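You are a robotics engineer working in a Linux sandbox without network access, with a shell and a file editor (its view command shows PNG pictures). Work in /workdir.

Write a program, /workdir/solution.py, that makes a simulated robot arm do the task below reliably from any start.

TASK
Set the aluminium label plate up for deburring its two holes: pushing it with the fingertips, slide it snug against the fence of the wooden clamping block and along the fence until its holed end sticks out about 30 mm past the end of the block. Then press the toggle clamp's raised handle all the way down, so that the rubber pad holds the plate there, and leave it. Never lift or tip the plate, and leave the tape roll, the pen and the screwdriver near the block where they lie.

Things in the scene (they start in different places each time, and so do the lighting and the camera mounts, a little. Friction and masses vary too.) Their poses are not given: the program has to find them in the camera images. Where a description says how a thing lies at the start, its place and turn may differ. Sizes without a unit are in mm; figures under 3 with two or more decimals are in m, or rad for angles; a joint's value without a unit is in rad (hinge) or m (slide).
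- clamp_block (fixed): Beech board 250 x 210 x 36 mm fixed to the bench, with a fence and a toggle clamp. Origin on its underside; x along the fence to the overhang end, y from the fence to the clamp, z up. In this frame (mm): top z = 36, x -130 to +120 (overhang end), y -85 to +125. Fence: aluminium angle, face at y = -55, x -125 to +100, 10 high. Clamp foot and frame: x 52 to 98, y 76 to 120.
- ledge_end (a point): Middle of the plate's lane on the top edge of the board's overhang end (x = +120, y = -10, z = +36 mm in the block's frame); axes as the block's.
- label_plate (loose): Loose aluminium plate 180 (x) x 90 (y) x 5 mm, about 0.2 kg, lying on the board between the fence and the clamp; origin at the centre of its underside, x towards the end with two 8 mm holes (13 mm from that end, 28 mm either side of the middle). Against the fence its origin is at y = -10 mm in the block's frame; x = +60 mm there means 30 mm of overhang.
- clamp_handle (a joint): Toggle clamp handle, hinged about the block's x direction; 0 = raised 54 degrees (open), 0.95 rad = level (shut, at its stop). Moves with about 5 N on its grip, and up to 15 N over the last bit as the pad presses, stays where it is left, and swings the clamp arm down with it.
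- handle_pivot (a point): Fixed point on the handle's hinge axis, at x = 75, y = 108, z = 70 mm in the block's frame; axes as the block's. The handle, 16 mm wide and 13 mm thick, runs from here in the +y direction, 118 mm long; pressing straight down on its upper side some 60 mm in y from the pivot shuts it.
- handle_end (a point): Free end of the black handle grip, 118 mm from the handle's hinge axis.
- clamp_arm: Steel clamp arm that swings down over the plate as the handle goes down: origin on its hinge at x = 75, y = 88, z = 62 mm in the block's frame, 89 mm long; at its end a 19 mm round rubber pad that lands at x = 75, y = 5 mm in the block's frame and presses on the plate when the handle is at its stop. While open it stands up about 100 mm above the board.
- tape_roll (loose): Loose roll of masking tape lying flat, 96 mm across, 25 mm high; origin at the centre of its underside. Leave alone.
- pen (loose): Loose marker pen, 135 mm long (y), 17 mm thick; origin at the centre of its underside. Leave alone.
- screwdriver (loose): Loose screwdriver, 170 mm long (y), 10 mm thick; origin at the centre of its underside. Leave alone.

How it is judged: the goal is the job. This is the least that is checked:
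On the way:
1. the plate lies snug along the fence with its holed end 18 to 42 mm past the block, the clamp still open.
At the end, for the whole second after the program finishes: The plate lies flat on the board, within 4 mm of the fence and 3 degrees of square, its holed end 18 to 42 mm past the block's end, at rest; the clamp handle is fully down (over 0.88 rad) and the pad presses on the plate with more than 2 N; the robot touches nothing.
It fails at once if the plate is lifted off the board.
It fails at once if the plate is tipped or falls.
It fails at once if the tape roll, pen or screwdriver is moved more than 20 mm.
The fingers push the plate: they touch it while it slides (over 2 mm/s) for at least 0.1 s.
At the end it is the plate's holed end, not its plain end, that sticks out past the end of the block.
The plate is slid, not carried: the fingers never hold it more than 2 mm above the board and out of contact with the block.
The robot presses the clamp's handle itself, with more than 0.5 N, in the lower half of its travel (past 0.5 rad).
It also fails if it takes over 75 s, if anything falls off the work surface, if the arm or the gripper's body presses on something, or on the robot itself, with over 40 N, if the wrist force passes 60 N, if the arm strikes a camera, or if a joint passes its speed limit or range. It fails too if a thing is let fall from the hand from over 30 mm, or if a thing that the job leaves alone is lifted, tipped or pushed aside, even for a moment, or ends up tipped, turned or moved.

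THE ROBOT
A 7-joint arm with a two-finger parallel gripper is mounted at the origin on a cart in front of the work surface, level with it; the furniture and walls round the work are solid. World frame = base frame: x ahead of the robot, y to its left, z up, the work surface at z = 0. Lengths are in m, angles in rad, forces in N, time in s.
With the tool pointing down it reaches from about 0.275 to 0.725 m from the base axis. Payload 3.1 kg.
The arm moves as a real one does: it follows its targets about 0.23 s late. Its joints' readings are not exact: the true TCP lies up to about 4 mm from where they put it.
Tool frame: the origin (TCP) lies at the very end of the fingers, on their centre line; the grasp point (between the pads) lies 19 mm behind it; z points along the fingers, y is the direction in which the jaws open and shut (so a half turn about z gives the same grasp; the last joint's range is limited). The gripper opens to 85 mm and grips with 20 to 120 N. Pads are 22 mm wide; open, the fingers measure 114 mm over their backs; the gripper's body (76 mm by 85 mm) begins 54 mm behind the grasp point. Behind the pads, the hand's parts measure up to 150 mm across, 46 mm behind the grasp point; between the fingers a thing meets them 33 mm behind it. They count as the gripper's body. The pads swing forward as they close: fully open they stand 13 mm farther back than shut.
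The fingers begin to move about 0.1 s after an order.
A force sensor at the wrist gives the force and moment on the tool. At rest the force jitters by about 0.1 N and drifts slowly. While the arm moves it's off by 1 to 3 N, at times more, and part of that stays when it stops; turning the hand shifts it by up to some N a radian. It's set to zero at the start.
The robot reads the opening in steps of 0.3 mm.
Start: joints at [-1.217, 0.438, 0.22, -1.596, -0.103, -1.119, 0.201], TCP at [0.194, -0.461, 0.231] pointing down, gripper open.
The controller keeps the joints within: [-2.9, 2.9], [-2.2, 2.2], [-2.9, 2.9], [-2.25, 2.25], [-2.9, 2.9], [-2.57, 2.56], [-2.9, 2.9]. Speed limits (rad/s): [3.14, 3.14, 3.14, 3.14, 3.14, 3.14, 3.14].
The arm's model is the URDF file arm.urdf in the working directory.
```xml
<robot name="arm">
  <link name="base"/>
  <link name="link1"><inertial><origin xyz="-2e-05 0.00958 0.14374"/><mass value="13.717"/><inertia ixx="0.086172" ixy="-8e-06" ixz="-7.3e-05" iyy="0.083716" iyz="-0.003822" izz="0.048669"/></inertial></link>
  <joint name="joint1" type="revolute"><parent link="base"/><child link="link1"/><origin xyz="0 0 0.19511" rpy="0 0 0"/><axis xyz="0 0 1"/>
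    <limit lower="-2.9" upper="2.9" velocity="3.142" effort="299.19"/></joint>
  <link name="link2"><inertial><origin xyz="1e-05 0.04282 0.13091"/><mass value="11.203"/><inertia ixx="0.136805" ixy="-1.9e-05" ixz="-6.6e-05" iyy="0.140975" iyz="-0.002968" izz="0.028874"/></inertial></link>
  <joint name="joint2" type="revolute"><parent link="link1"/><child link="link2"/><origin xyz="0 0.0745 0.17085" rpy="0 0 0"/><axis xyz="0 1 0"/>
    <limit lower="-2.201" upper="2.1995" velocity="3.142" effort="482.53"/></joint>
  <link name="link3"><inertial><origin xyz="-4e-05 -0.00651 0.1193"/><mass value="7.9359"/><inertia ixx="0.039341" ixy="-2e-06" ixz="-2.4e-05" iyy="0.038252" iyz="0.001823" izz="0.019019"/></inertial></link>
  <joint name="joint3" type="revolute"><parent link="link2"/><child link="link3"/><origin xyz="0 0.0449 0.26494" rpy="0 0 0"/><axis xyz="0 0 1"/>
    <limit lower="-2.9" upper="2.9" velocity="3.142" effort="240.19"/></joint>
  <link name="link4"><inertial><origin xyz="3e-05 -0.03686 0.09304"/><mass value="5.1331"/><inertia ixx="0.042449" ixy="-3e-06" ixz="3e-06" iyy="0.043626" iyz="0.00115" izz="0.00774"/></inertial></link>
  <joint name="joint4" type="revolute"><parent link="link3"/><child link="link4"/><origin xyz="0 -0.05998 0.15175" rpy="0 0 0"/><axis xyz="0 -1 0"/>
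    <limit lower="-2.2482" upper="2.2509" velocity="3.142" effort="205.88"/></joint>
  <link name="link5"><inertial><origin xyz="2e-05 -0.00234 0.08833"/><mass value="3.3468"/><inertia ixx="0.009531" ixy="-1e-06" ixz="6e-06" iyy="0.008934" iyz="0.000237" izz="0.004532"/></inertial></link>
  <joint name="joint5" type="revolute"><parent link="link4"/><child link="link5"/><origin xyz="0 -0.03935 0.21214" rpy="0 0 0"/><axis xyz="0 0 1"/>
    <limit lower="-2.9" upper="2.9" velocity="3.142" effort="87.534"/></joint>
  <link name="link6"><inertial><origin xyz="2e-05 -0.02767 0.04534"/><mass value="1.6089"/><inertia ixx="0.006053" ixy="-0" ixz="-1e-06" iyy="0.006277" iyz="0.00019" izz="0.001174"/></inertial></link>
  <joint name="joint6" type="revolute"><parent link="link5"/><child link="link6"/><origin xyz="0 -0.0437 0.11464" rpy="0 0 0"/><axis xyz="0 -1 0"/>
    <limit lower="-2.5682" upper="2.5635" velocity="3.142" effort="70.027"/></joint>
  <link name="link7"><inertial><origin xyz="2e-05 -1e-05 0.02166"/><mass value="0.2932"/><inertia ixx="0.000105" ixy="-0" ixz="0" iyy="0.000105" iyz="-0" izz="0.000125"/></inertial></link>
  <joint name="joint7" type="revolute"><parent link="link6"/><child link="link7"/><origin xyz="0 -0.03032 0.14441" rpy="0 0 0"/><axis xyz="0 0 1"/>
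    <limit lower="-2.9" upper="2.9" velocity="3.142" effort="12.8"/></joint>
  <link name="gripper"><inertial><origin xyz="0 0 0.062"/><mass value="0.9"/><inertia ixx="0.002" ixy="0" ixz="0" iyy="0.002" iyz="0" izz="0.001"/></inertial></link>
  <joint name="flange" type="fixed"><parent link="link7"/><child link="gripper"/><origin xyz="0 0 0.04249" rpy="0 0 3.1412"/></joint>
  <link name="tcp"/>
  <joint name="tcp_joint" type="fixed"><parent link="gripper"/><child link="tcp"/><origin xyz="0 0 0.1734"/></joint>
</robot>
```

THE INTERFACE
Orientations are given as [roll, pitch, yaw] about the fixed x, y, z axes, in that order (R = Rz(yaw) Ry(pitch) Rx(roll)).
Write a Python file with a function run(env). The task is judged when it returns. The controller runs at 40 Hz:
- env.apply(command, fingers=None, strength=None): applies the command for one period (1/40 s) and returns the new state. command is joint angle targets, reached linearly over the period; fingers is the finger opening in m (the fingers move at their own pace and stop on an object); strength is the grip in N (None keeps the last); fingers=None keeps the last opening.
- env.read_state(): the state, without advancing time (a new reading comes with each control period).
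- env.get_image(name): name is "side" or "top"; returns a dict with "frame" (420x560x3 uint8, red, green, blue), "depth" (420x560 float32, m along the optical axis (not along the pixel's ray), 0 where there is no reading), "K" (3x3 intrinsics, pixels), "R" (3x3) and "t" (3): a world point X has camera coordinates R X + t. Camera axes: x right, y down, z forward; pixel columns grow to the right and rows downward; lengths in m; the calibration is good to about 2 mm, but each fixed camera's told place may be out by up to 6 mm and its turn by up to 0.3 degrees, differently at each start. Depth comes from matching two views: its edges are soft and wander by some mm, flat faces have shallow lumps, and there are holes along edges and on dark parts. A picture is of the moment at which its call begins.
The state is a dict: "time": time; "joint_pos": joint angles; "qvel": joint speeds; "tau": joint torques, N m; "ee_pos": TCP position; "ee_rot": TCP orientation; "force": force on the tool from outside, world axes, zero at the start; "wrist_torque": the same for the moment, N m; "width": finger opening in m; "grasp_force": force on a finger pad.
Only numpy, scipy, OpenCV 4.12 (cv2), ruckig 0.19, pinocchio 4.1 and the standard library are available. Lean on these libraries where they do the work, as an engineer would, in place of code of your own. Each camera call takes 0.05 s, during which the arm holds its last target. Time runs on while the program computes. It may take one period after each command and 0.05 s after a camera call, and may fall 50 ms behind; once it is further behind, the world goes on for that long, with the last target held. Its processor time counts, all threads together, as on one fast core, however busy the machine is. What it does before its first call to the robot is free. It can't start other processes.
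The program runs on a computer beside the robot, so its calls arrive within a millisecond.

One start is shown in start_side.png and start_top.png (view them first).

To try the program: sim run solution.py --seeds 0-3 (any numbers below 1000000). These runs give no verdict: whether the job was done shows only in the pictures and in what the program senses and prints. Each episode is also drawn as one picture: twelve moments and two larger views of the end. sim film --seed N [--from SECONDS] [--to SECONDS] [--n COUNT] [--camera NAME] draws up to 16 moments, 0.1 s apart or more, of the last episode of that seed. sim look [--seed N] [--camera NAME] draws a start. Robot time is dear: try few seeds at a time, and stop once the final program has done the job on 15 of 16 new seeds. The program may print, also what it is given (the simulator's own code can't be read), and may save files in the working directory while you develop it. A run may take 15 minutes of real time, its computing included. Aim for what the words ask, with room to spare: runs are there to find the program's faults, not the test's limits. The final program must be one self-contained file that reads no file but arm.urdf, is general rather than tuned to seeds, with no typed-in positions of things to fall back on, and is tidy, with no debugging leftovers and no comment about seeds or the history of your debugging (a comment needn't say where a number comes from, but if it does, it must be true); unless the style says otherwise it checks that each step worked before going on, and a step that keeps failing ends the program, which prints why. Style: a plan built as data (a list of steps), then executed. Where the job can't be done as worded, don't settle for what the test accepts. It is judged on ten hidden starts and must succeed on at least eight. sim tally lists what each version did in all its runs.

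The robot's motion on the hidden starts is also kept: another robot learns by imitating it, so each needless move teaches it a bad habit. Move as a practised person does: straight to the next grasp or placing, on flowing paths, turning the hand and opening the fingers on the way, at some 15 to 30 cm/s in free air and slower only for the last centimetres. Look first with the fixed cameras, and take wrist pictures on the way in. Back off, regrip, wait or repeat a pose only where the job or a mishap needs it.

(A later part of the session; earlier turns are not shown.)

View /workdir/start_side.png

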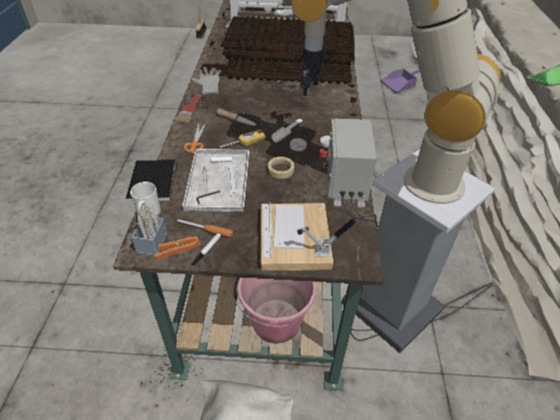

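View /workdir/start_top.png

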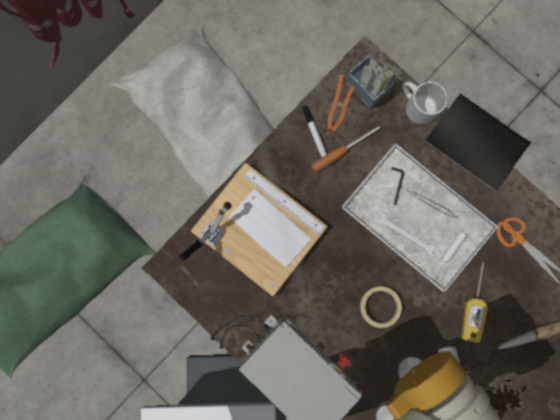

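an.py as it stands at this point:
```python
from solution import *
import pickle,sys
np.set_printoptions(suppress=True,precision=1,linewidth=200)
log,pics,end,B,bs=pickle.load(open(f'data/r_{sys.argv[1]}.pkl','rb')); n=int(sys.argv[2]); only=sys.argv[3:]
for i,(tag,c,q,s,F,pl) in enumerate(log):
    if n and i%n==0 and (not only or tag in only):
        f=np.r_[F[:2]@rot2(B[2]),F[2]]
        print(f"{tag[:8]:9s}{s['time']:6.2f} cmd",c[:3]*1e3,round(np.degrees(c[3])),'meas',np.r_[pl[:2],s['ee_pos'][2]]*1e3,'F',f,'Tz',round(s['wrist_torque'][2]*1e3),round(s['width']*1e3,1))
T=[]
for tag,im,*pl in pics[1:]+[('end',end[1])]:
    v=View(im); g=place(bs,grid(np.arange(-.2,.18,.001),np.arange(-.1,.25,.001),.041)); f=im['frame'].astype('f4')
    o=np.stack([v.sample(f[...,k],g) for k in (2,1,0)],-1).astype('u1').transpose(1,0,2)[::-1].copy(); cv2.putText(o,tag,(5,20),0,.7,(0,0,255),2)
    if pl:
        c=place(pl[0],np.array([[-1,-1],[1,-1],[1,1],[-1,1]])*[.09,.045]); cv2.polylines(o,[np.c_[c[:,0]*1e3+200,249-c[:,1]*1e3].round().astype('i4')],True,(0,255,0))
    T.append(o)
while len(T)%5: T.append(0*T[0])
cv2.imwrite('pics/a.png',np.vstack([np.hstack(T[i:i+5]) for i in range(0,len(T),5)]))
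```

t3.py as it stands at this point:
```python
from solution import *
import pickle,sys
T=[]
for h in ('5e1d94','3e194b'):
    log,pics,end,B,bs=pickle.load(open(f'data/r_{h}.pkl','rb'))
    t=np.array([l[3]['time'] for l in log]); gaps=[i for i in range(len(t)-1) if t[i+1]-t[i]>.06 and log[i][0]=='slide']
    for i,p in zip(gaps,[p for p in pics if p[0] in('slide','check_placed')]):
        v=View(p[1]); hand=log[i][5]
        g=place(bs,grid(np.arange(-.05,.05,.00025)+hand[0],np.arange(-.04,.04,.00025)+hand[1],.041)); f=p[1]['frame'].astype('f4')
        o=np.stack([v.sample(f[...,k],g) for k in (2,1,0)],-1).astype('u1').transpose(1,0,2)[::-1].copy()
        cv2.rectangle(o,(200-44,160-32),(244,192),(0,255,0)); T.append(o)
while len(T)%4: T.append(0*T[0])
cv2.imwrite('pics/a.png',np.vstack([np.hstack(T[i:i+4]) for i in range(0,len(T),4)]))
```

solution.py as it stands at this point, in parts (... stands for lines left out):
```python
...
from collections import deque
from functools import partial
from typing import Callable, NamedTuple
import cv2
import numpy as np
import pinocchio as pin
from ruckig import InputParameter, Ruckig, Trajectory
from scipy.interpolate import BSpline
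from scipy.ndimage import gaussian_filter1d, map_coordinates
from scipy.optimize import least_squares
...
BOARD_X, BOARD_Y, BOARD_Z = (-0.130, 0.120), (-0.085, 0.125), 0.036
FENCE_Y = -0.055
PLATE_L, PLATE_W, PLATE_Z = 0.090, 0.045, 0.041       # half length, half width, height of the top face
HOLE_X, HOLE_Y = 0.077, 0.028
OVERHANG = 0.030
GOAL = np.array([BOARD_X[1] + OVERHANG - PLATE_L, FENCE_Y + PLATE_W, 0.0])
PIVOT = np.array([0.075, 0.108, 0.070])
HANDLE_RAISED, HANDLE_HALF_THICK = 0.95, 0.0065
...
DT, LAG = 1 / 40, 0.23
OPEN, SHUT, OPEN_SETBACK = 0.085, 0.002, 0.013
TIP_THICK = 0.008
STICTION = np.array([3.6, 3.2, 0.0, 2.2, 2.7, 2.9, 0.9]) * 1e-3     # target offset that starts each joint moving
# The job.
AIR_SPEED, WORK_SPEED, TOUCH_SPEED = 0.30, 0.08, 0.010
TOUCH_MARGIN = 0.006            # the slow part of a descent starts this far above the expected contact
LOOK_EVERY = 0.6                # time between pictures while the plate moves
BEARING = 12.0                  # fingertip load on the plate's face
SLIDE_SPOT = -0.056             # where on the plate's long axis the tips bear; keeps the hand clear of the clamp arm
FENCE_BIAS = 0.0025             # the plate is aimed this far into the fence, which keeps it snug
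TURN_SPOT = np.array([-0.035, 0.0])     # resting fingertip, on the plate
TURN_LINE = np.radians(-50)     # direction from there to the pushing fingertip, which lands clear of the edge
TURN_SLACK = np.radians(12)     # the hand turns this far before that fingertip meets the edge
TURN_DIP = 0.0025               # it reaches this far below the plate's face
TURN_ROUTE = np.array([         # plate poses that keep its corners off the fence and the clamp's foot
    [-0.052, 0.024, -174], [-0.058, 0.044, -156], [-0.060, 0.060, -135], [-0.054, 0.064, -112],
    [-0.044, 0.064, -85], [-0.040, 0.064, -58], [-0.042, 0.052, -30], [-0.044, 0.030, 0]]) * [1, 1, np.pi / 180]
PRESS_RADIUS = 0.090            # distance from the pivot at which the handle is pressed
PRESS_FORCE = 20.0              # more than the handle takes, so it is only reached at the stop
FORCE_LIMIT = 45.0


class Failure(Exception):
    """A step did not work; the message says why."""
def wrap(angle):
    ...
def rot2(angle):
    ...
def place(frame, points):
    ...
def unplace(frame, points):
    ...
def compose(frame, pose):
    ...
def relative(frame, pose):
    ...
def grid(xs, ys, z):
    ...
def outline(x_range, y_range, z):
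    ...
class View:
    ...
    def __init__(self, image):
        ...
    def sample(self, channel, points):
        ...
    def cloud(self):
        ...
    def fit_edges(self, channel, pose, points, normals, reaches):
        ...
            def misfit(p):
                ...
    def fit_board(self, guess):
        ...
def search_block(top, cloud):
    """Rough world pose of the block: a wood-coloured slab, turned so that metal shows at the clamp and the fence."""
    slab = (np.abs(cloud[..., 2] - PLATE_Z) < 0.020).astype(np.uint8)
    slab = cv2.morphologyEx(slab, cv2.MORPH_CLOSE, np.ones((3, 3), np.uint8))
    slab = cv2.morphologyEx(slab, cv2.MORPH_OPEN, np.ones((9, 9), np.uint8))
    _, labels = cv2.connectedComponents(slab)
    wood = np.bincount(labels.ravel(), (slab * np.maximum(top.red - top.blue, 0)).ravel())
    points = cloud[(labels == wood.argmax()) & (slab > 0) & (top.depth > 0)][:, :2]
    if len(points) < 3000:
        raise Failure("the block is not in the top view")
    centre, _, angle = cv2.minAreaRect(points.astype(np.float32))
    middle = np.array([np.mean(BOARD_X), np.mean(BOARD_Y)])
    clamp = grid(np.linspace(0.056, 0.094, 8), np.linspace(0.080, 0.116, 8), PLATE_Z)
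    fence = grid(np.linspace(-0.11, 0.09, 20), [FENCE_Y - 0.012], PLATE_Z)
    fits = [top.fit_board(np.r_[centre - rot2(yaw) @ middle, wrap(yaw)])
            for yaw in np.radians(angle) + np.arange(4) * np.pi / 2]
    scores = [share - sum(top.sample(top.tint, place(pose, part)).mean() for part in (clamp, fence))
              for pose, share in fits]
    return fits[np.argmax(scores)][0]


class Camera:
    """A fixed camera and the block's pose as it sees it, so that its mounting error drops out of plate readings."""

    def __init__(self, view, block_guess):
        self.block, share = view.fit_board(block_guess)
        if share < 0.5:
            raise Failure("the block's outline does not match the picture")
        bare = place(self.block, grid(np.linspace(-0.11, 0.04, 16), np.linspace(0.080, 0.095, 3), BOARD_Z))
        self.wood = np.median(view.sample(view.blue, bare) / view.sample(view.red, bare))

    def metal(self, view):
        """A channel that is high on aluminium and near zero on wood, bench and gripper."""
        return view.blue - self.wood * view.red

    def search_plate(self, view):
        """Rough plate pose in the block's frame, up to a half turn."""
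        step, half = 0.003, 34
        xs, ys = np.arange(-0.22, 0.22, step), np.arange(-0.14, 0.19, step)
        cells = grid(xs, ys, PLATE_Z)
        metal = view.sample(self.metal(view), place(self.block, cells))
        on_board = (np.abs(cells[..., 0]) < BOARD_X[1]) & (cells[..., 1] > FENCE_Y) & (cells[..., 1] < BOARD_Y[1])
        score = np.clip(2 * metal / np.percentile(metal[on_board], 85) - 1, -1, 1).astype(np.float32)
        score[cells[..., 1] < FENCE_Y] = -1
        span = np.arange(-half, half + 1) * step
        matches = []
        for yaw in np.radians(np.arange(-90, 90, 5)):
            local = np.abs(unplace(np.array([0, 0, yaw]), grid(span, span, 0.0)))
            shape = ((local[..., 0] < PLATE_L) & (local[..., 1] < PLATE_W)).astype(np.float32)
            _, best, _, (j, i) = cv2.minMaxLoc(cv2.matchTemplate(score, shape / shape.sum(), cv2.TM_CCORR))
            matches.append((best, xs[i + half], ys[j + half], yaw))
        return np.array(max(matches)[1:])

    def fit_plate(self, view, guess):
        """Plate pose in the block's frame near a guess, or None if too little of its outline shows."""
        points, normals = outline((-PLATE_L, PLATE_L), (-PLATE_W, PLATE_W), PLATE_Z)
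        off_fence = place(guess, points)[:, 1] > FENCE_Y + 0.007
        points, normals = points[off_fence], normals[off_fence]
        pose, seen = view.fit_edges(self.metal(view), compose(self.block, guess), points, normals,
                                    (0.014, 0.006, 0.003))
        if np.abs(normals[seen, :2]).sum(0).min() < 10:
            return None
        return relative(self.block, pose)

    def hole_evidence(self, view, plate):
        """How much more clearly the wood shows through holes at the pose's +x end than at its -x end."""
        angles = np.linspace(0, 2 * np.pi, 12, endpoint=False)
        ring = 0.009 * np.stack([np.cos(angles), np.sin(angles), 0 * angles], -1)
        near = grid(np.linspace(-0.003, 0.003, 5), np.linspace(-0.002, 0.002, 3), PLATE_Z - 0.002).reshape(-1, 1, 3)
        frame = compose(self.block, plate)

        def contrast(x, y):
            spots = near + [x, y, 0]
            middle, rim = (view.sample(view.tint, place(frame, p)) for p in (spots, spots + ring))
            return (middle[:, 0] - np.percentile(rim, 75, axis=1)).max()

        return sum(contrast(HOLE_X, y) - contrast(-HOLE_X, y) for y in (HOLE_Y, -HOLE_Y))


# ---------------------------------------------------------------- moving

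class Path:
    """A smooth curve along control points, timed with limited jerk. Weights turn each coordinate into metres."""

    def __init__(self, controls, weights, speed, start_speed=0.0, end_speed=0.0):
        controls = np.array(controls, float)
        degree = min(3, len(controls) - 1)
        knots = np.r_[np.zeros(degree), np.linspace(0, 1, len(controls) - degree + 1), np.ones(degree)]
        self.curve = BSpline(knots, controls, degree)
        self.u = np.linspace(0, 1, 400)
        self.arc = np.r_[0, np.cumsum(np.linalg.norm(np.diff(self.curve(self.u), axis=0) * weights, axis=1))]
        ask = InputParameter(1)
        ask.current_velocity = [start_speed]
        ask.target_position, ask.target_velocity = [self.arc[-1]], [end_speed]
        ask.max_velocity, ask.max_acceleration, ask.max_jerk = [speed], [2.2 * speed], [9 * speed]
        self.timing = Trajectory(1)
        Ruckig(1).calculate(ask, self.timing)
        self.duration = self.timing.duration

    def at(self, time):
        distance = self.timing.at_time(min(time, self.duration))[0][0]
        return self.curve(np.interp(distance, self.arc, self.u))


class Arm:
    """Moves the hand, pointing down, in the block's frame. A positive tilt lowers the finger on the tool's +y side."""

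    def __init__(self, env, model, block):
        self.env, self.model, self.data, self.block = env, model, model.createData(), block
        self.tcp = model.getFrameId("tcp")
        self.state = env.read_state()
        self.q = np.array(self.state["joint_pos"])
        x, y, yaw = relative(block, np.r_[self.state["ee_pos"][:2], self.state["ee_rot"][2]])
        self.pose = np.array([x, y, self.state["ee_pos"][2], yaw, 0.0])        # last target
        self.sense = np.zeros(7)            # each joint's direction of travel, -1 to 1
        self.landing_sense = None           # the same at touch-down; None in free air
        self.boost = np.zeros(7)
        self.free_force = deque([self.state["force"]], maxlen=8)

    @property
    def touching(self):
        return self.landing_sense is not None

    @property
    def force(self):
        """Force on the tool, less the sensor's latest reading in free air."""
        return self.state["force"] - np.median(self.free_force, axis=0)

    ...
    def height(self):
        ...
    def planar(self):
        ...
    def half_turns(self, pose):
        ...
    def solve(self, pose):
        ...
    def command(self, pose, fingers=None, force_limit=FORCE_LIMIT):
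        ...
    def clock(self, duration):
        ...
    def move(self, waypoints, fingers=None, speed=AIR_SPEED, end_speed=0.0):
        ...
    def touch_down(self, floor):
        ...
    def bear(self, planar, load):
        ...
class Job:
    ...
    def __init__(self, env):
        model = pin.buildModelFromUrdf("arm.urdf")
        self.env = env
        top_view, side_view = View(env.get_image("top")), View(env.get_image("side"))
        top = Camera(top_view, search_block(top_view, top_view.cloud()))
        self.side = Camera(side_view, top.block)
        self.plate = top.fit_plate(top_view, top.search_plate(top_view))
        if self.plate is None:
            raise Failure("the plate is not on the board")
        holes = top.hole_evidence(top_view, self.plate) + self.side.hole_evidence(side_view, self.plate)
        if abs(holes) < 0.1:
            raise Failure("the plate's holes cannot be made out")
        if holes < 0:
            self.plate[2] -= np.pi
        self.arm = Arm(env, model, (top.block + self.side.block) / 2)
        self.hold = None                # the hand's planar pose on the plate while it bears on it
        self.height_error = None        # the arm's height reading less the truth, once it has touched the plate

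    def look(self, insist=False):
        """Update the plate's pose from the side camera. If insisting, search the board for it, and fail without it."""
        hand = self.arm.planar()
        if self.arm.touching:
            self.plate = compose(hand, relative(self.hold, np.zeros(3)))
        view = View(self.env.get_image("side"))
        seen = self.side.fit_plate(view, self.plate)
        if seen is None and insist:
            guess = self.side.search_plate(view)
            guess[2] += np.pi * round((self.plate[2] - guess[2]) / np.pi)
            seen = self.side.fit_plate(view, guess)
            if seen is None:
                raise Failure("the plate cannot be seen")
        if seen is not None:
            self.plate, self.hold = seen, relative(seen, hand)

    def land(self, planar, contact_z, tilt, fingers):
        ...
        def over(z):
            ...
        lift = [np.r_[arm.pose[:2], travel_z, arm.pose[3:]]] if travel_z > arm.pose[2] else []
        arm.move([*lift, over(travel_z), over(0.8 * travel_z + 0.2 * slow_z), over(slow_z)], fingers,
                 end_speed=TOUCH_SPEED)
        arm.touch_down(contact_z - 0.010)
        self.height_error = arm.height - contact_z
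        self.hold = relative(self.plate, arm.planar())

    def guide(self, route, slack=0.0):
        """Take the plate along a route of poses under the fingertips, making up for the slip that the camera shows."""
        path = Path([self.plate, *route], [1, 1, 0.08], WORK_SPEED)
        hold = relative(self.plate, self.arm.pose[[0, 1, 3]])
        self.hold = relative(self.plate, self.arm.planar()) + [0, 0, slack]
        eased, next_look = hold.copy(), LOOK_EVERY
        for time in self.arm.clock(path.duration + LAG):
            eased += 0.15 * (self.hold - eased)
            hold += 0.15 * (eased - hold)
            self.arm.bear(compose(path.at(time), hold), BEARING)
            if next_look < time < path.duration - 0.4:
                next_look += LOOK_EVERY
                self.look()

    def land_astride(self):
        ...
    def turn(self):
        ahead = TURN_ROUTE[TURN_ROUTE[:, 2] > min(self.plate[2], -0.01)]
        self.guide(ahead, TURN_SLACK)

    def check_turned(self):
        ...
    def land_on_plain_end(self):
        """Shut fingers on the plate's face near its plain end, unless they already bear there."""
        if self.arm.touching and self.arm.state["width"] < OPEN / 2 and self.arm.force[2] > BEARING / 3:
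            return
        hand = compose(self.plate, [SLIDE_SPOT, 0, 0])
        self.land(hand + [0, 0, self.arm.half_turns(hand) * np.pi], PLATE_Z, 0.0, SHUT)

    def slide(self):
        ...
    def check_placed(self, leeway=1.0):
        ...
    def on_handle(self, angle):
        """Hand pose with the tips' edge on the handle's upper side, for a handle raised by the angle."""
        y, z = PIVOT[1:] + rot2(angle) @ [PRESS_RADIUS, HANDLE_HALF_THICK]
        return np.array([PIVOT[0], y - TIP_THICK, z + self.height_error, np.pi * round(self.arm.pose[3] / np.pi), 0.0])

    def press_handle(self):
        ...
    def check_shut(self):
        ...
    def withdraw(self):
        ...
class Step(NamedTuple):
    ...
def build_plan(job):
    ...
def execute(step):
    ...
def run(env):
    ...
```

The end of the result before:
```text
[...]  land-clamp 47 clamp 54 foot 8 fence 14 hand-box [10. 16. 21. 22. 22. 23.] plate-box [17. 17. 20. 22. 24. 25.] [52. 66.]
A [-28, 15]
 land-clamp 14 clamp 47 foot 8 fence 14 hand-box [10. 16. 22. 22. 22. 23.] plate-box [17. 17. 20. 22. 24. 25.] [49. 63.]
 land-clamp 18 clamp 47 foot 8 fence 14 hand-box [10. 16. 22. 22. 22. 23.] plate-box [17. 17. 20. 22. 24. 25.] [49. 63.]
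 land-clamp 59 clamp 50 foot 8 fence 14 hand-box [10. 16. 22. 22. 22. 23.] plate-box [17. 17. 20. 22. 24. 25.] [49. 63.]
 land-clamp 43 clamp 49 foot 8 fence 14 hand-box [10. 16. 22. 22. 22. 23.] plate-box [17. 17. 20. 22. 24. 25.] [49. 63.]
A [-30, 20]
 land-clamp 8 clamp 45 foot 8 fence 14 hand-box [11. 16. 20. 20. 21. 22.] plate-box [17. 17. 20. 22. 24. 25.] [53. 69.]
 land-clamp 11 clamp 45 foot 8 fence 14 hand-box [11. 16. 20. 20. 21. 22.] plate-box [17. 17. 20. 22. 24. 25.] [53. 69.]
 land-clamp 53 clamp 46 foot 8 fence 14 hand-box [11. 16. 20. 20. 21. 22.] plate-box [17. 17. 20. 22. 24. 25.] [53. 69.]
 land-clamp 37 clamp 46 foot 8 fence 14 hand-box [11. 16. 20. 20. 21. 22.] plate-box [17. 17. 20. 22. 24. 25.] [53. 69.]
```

```bash
cd /workdir; python - <<'E'
s=open('solution.py').read()
def rep(a,b):
    global s
    assert s.count(a)==1,a
    s=s.replace(a,b)
a=s.index("TURN_SPOT ="); b=s.index("PRESS_RADIUS =")
s=s[:a]+'''TURN_SPOT = np.array([-0.020, 0.015])       # where the resting fingertip lands on the plate
TURN_LINE = np.radians(-63)     # direction from there to the pushing fingertip, which lands clear of the edge
TURN_DIP = 0.0025               # that fingertip reaches this far below the plate's face
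TURN_ROUTE = np.array([         # plate poses (mm, degrees) that keep its corners off the fence and the clamp's foot
    [-46, 20, -177], [-46, 42, -156], [-61, 59, -135], [-56, 63, -112],
    [-42, 63, -85], [-36, 63, -58], [-36, 52, -30], [-46, 30, 0]]) * [1e-3, 1e-3, np.pi / 180]
'''+s[b:]
rep("def guide(self, route, slack=0.0):","def guide(self, route):")
rep("        self.hold = relative(self.plate, self.arm.planar()) + [0, 0, slack]\n","")
rep("""        ahead = TURN_ROUTE[TURN_ROUTE[:, 2] > min(self.plate[2], -0.01)]
        self.guide(ahead, TURN_SLACK)
""","""        \"\"\"Swing the holed end round, along the part of the route that is still ahead.\"\"\"
        self.guide(TURN_ROUTE[TURN_ROUTE[:, 2] > min(self.plate[2] - 0.1, -0.01)])
""")
open('solution.py','w').write(s)
E
python clr.py | awk '$2==1'; cat solution.py dbg_tail.py > dbg.py; sim run dbg.py --seeds 3-4 --film; python an.py 9f0e5c 0
```

View /workdir/pics/a.png

```text
0 1 [(23, 202, array([-81.,  74.,  23.])), (21, 510, array([  4., -12.,  65.]))] 17.425 1.73 2.08
1 1 [(63, 175, array([-66.,  69.,  23.])), (21, 499, array([  4., -12.,  65.]))] 17.15 1.49 1.69
2 1 [(24, 58, array([-159.,    3.,  211.])), (21, 500, array([  4., -12.,  65.]))] 17.175 1.57 2.26
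3 1 [(1, 178, array([-73.,  73.,  23.])), (21, 494, array([  4., -12.,  65.]))] 17.025 1.5 1.9
4 1 [(40, 217, array([-80.,  72.,  23.])), (19, 109, array([-3., 49., 33.]))] 17.725 1.84 2.28
5 1 [(52, 54, array([-197.,   13.,  215.])), (21, 505, array([  4., -12.,  65.]))] 17.3 1.6 2.13
6 1 [(47, 195, array([-74.,  74.,  23.])), (17, 104, array([-6., 32., 33.]))] 17.625 1.79 1.94
7 1 [(43, 201, array([-81.,  73.,  23.])), (21, 499, array([  4., -12.,  65.]))] 17.15 1.52 2.08
seed 3: ran (12.7 s, 0.12 s of it while the program computed)
  peaks (forces smoothed over 0.04 s; joint_speed as a share of its limit): {'wrist_N': 30.62, 'joint_speed': 0.27}
  printed:
      look slide t=4.35 True [-36.   -1.3  -0.3] vs guess [1.6 1.3 1. ]
      look slide t=4.92 True [-0.  -9.7  0.1] vs guess [ 0.3 -0.3 -0.4]
      look check_placed t=6.03 True [60.2 -9.5  0.1] vs guess [ 1.5  0.  -0.1]
      look check_placed t=11.25 True [61.  -9.3  0.1] vs guess [ 0.8  0.3 -0.1]
    Done: the plate is clamped in place.
      land_on_plain_end: 3.5s Fz -3..13 Fxy<3;  slide: 2.2s Fz 6..19 Fxy<9;  press_handle: 3.8s Fz -11..21 Fxy<8;  withdraw: 1.4s Fz -29..26 Fxy<12;
      fac14b (np.float64(-1.7), np.float64(0.5))
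seed 4: ran (19.97 s, 0.07 s of it while the program computed)
  peaks (forces smoothed over 0.04 s; joint_speed as a share of its limit): {'wrist_N': 30.87, 'joint_speed': 0.45}
  printed:
      look turn t=4.59 True [  -5.5   23.6 -184.5] vs guess [ 2.   0.3 -2.2]
      look turn t=5.17 True [ -35.7   33.5 -181.7] vs guess [  3.5   2.8 -13.8]
      look turn t=5.79 True [ -53.7   50.2 -144.6] vs guess [-2.2 -4.9 -2.3]
      look turn t=6.37 True [ -47.9   60.7 -108.2] vs guess [ 1.4  0.7 -0.9]
      look turn t=6.99 True [-40.6  62.6 -71.6] vs guess [-3.8 -0.8  0.1]
      look turn t=7.59 True [-34.5  55.9 -39.2] vs guess [ 1.7  1.4 -1.4]
      look check_turned t=8.69 True [-42.8  30.9   0.5] vs guess [ 0.9 -1.7  0.7]
      look slide t=11.17 True [-44.6  27.4   4.5] vs guess [-2.8  3.9  4.1]
      look slide t=11.77 True [-24.   -1.9   5.1] vs guess [-0.4  6.   3.6]
      look slide t=12.34 True [21.6 -9.5 -0. ] vs guess [-0.6 -1.2 -1.7]
      look check_placed t=13.14 True [57.2 -9.5  0.2] vs guess [0.7 0.4 0.5]
      look check_placed t=18.52 True [57.2 -9.5  0.2] vs guess [ 0.  -0.1 -0. ]
    Done: the plate is clamped in place.
      land_astride: 3.8s Fz -2..8 Fxy<3;  turn: 4.4s Fz 4..19 Fxy<6;  land_on_plain_end: 1.8s Fz -11..12 Fxy<5;  slide: 2.5s Fz 6..30 Fxy<16;  press_handle: 3.9s Fz -13..21 Fxy<10;  withdraw: 1.4s Fz -29..26 Fxy<13;
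      9f0e5c (np.float64(-1.6), np.float64(0.2))
seed 3 drawn, picture: /workdir/pics/film_13_3.png
seed 4 drawn, picture: /workdir/pics/film_13_4.png
2 run
```

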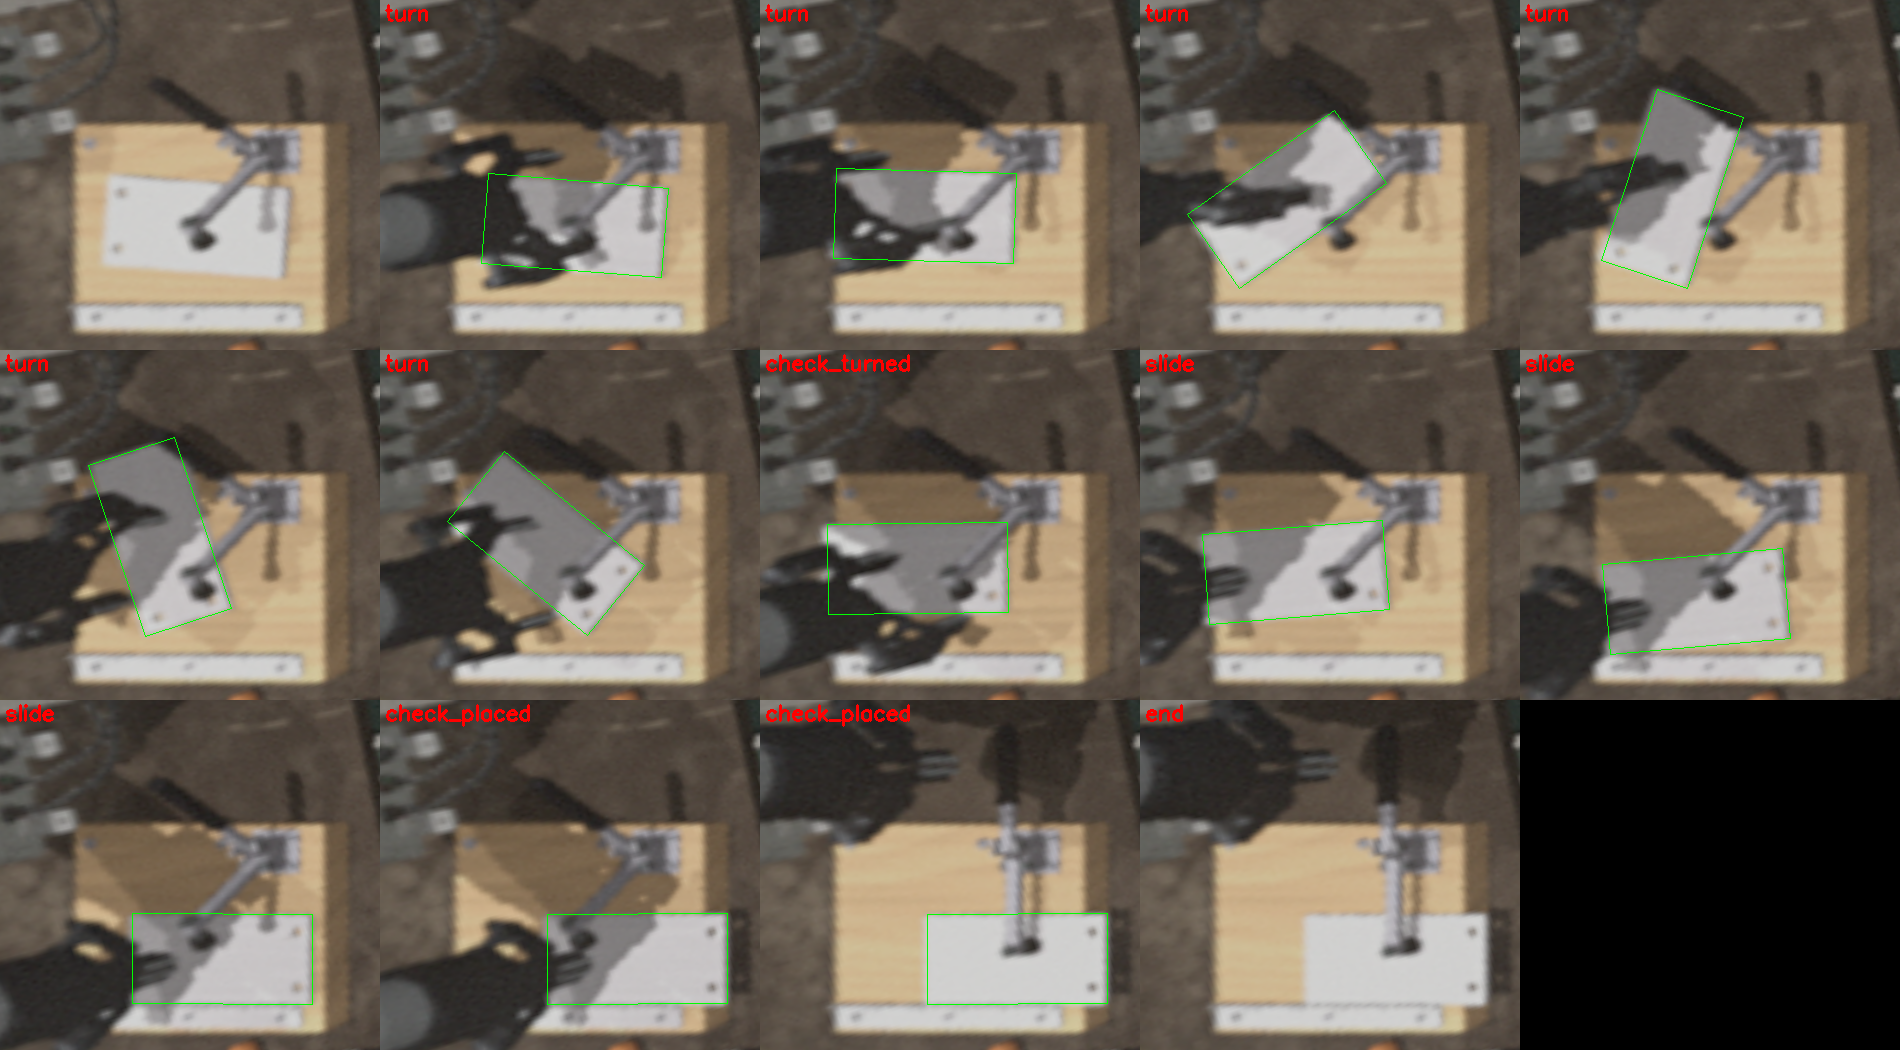

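```bash
cd /workdir; mk(){ (cat solution.py dbg_tail.py; cat <<E
_ai=Arm.__init__
def _init(self,env,model,block): _ai(self,env,model,compose(block,[$2,$3,0]))
Arm.__init__=_init
E
) > $1; }; mk inj1.py 0.005 -0.008; mk inj2.py -0.013 0.011; sim run inj1.py --seeds 2; sim run inj2.py --seeds 7; python an.py 3e194b 0
```

View /workdir/pics/a.png

```text
seed 2: ran (28.55 s, 0.1 s of it while the program computed)
  peaks (forces smoothed over 0.04 s; joint_speed as a share of its limit): {'wrist_N': 25.07, 'joint_speed': 0.4}
  printed:
      look turn t=4.53 True [ -28.7   17.  -179.7] vs guess [ 2.3 -0.7 -1.5]
      look turn t=5.15 True [ -47.    36.6 -159.6] vs guess [-2.4 -5.6 -4.5]
      look turn t=5.72 True [ -56.6   44.4 -126.8] vs guess [ -4.  -12.2   0.6]
      look turn t=6.35 True [-43.3  47.5 -92.6] vs guess [ -2.2 -11.9  -1.7]
      look turn t=6.92 True [-34.9  45.4 -61. ] vs guess [ -2.6 -11.9  -1.5]
      look turn t=7.55 True [-36.8  31.5 -23.9] vs guess [ -2.2 -13.5   1.4]
      look check_turned t=8.40 True [-43.6  20.2   0.3] vs guess [-1.8 -8.8  0.2]
      look slide t=10.75 True [-43.4  15.5   2.7] vs guess [-1.3  2.8  2.5]
      look slide t=11.32 True [-17.4  -9.5   0.1] vs guess [-1.1  1.  -0.8]
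      look slide t=11.93 True [29.7 -9.9 -0. ] vs guess [-0.7  0.3  0.2]
      look check_placed t=12.62 True [58.7 -9.9  0.1] vs guess [2. 0. 0.]
    press the handle down, attempt 1: the fingertips ended -6 mm from the handle's stop, pressing with 4 N
    press the handle down, attempt 2: the fingertips ended -6 mm from the handle's stop, pressing with 4 N
    press the handle down, attempt 3: the fingertips ended -6 mm from the handle's stop, pressing with 3 N
    Stopped: could not press the handle down.
      land_astride: 3.7s Fz -2..5 Fxy<2;  turn: 4.2s Fz 5..20 Fxy<6;  land_on_plain_end: 1.7s Fz -15..17 Fxy<3;  slide: 2.4s Fz 6..23 Fxy<10;  press_handle: 14.5s Fz -16..16 Fxy<22;
      3e194b (np.float64(-1.6), np.float64(-6.1))
seed 2 drawn, picture: /workdir/pics/film_14_2.png
1 run
seed 7: ran (12.84 s, 0.09 s of it while the program computed)
  peaks (forces smoothed over 0.04 s; joint_speed as a share of its limit): {'wrist_N': 27.07, 'joint_speed': 0.21}
  printed:
      look slide t=4.42 True [-29.2   3.9   3.5] vs guess [1.2 1.5 1.5]
      look slide t=5.04 True [ 5.8 -9.3  0.2] vs guess [-0.7  0.  -0.5]
      look check_placed t=6.07 True [60.2 -9.1  0.5] vs guess [1.6 0.4 0.4]
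      look check_placed t=11.39 True [60.4 -9.1  0.3] vs guess [ 0.2  0.  -0.2]
    Done: the plate is clamped in place.
      land_on_plain_end: 3.6s Fz -4..12 Fxy<4;  slide: 2.1s Fz 6..20 Fxy<10;  press_handle: 3.9s Fz -11..20 Fxy<8;  withdraw: 1.4s Fz -26..24 Fxy<10;
      e8abcb (np.float64(-1.7), np.float64(0.2))
seed 7 drawn, picture: /workdir/pics/film_15_7.png
1 run
```

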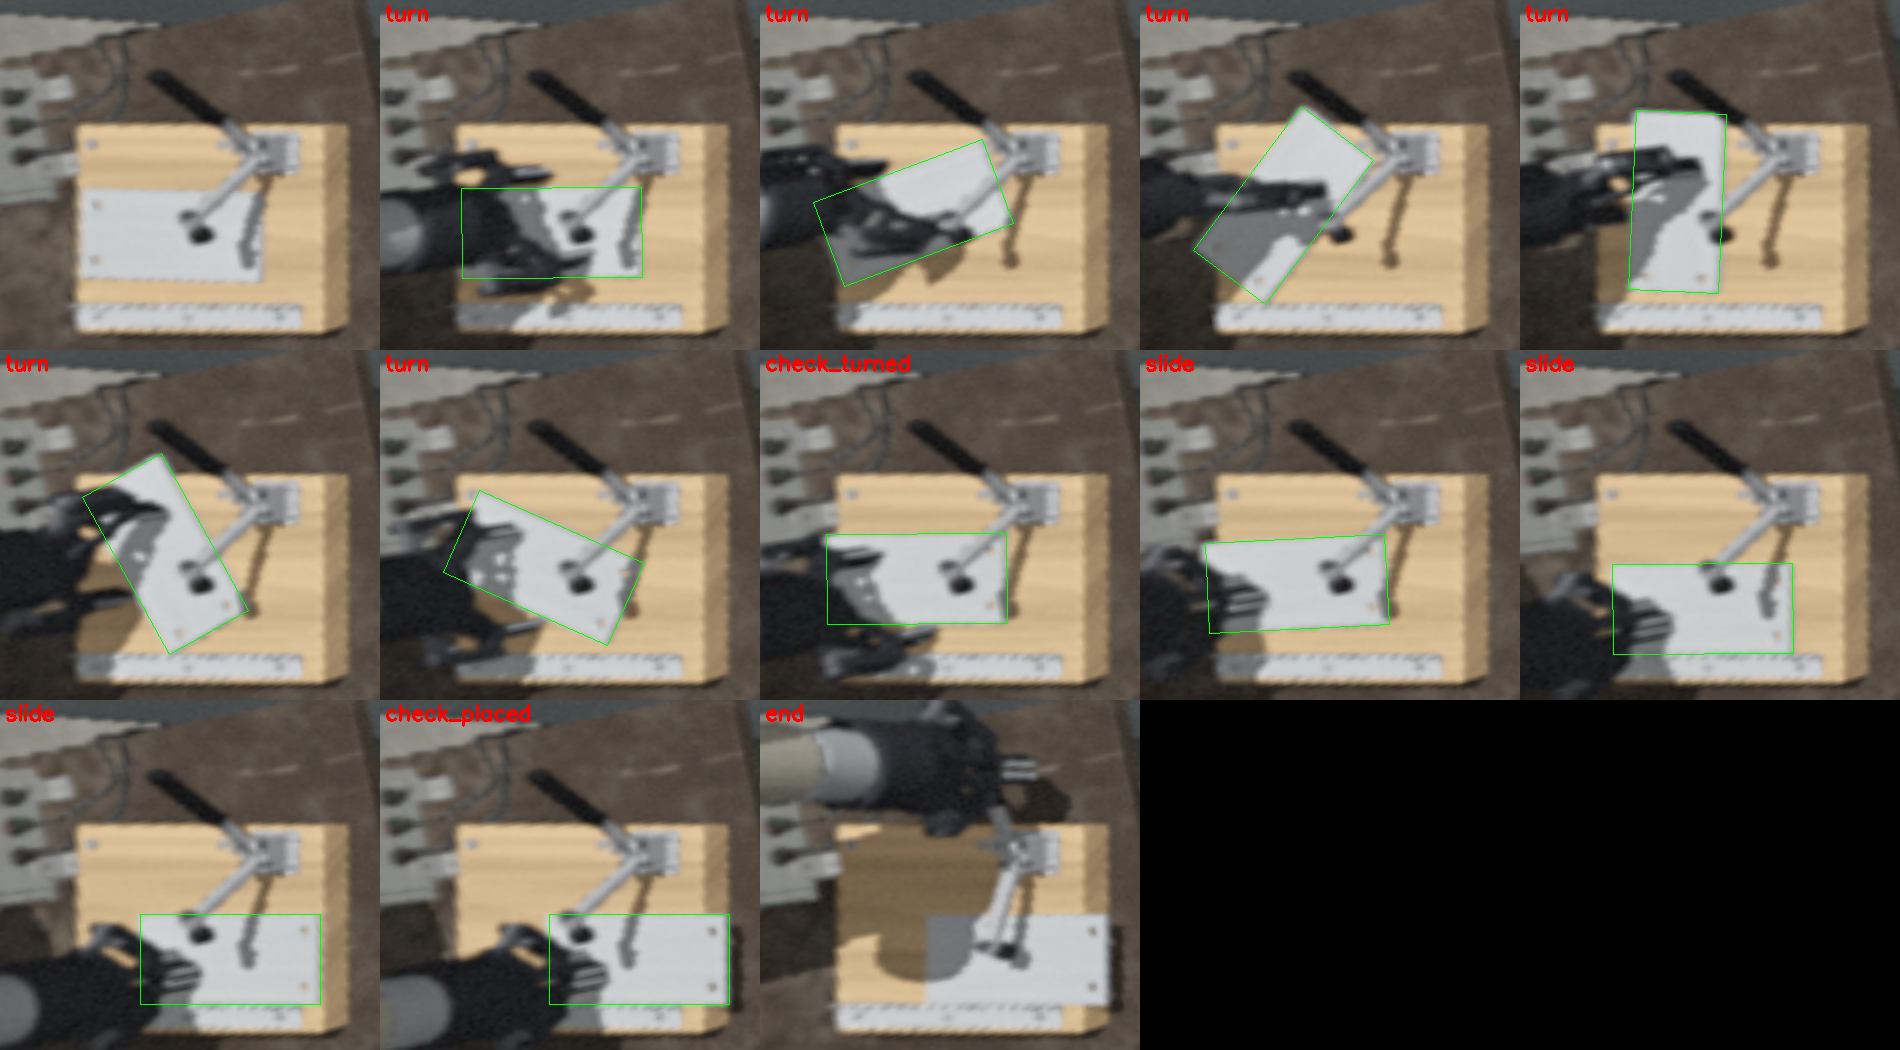

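```bash
cd /workdir; cat > t3.py <<'E'
from solution import *
import pickle,sys,glob
def shots(f):
    log,pics,end,B,bs=pickle.load(open(f,'rb'))
    t=np.array([l[3]['time'] for l in log]); gaps=[i for i in range(len(t)-1) if t[i+1]-t[i]>.06 and log[i][0]=='slide']
    return [(p[1],log[i][5],bs) for i,p in zip(gaps,[p for p in pics if p[0] in('slide','check_placed')])]
if __name__=='__main__':
  T=[]
  for h in ('5e1d94','3e194b','fac14b','9f0e5c','e8abcb'):
    S=shots(f'data/r_{h}.pkl'); col=[]
    for im,hand,bs in (S[0],S[1],S[-1]):
        v=View(im); y,z=np.meshgrid(np.arange(-.06,.06,1/3000),np.arange(.075,-.025,-1/3000))
        g=place(bs,place(hand,np.stack([y*0+.008,y,z+.041],-1))); f=im['frame'].astype('f4')
        o=(255*(np.stack([v.sample(f[...,k],g) for k in (2,1,0)],-1)/255)**.7).astype('u1').copy()
        for zz in range(0,70,10): cv2.line(o,(177,225-3*zz),(183,225-3*zz),(0,255,0))
        col.append(o)
    T.append(np.vstack(col))
  cv2.imwrite('pics/a.png',np.hstack(T))
E
python t3.py
```

View /workdir/pics/a.png

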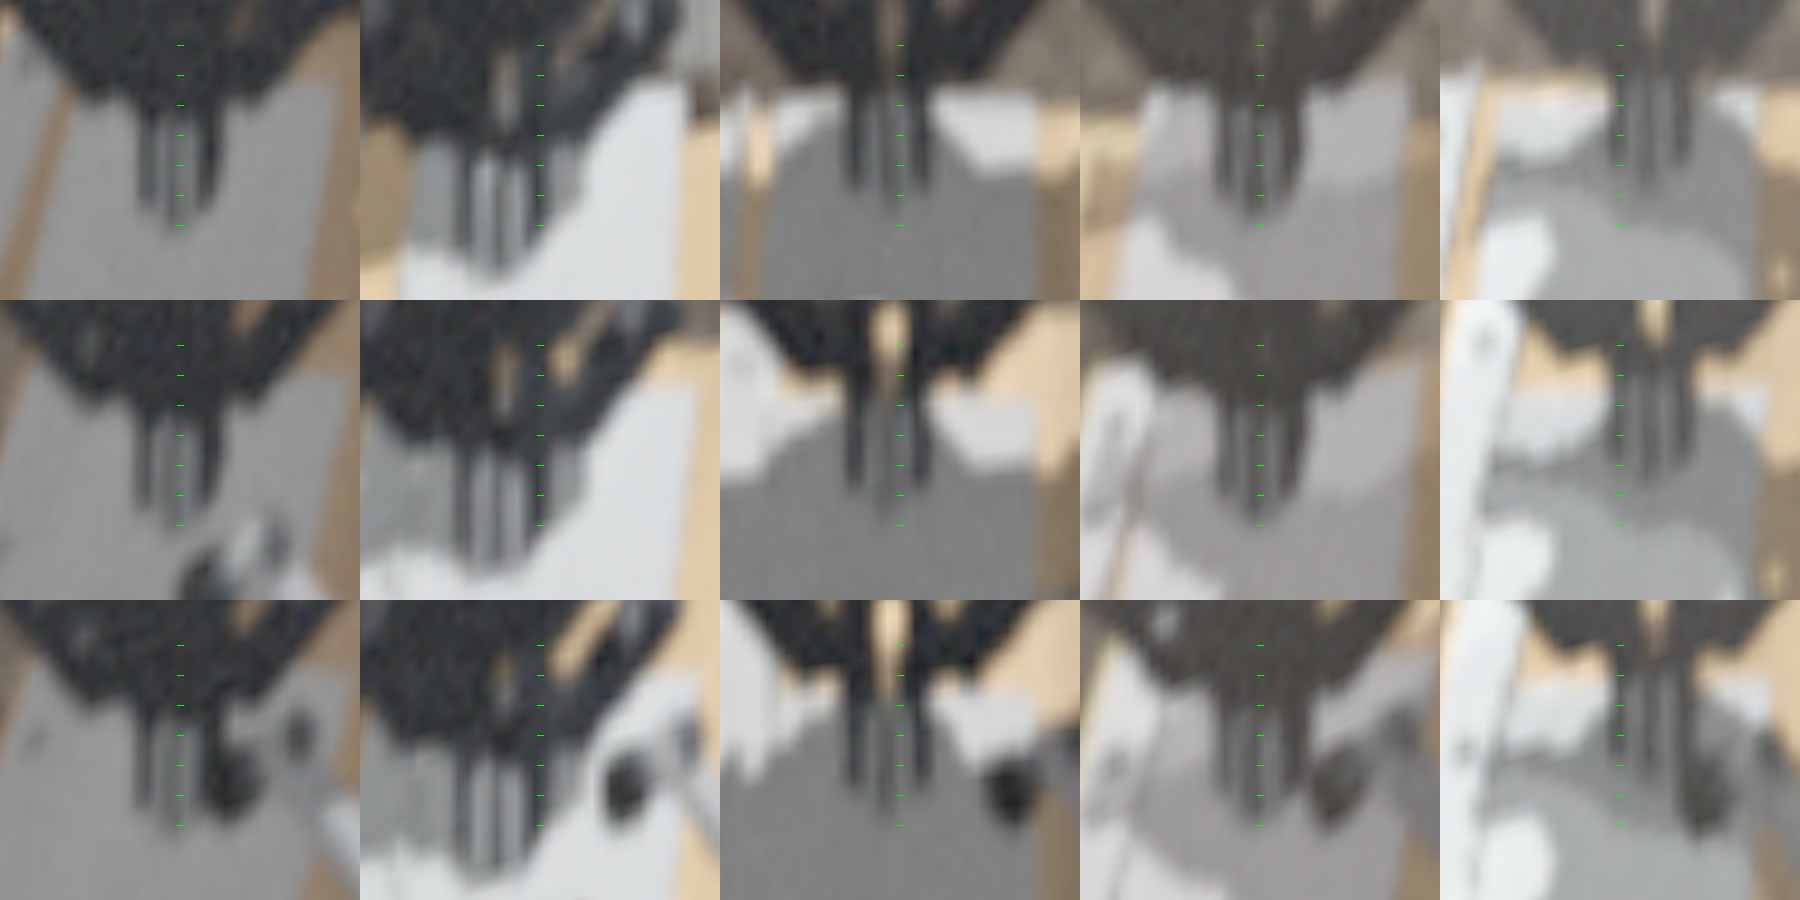

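```bash
cd /workdir; python - <<'E'
s=open('solution.py').read()
def rep(a,b):
    global s
    assert s.count(a)==1,a
    s=s.replace(a,b)
rep('''

# ---------------------------------------------------------------- moving
''','''
    def hand_offset(self, view, hand):
        """Where the shut hand truly stands on the plate, less where the arm puts it; None if it cannot be made out.

        The hand's dark outline, two finger backs below a V of links, is matched in the upright plane of the jaws."""
        reach = 25                          # this and the outline are in mm, as they show from the side camera
        z, y = np.mgrid[-20:56, -45:46]
        backs = (np.abs(np.abs(y) - 11) <= 3) & (z > 0)
        links = (z > 37) & (np.abs(y) < z - 7)
        shape = cv2.GaussianBlur((backs | links).astype(np.float32), (0, 0), 2)
        z, y = np.mgrid[-20 - reach:56 + reach, -45 - reach:46 + reach] / 1000
        plane = place(hand, np.stack([0 * y, y, PLATE_Z + z], -1))
        light = view.sample(view.light, place(self.block, plane))
        dark = np.clip(np.percentile(light, 10) + 60 - light, 0, 60)
        _, match, _, (j, i) = cv2.minMaxLoc(cv2.matchTemplate(dark, shape, cv2.TM_CCOEFF_NORMED))
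        if match < 0.6:
            return None
        tip, eye = plane[i + 20, j + 45], unplace(self.block, -view.R.T @ view.t)
        return (eye + (tip - eye) * (PLATE_Z - eye[2]) / (tip[2] - eye[2]))[:2] - hand[:2]


# ---------------------------------------------------------------- moving
''')
rep("""touched the plate

""","""touched the plate
        self.hand_offsets = []          # sightings of the hand's true place less the arm's reading

""")
rep("""        seen = self.side.fit_plate(view, self.plate)
""","""        if self.arm.bearing_shut and (offset := self.side.hand_offset(view, hand)) is not None:
            self.hand_offsets.append(offset)
        seen = self.side.fit_plate(view, self.plate)
""")
rep('''        if self.arm.touching and self.arm.state["width"] < OPEN / 2 and self.arm.force[2] > BEARING / 3:''','''        if self.arm.bearing_shut:''')
rep('''    @property
    def force(self):''','''    @property
    def bearing_shut(self):
        return self.touching and self.state["width"] < OPEN / 2 and self.force[2] > BEARING / 4

    @property
    def force(self):''')
rep("""        return np.array([PIVOT[0], y - TIP_THICK, z + self.height_error, np.pi * round(self.arm.pose[3] / np.pi), 0.0])
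""","""        x, y = [PIVOT[0], y - TIP_THICK] - np.median(self.hand_offsets or [np.zeros(2)], axis=0)
        return np.array([x, y, z + self.height_error, np.pi * round(self.arm.pose[3] / np.pi), 0.0])
""")
open('solution.py','w').write(s)
E
cat > t4.py <<'E'
from t3 import *
import time
mm=cv2.minMaxLoc; sc=[]
cv2.minMaxLoc=lambda a:(sc.append(a.max()),mm(a))[1]
for f in sorted(glob.glob('data/r_*.pkl')):
    o=[]
    for im,hand,bs in shots(f):
        c=Camera.__new__(Camera); c.block=bs; t=time.time(); r=c.hand_offset(View(im),hand); t=time.time()-t
        o.append(f"{None if r is None else (r*1e3).round(1)} {sc[-1]:.2f}")
    print(f,*o,round(t,3),sep=' | ')
E
python t4.py
```

```text
data/r_3e194b.pkl | [ 17.9 -12.2] 0.87 | [ 17.  -12.7] 0.89 | [ 16.9 -12.5] 0.83 | [ 16.4 -13.5] 0.84 | 0.005
data/r_5e1d94.pkl | [ 3.  -2.2] 0.92 | [ 2.8 -3.1] 0.91 | [ 3.6 -1.9] 0.85 | 0.007
data/r_9f0e5c.pkl | [-1.  -3.2] 0.89 | [-1.1 -3.2] 0.88 | [-1.3 -3.2] 0.87 | [-1.2 -3.2] 0.78 | 0.005
data/r_e8abcb.pkl | [-6.4  9.2] 0.88 | [-11.5   7.4] 0.80 | [-11.8   7.2] 0.69 | 0.007
data/r_fac14b.pkl | [-2.2 -5.1] 0.94 | [-6.2 -5.3] 0.85 | [-5.9 -5.3] 0.78 | 0.006
```

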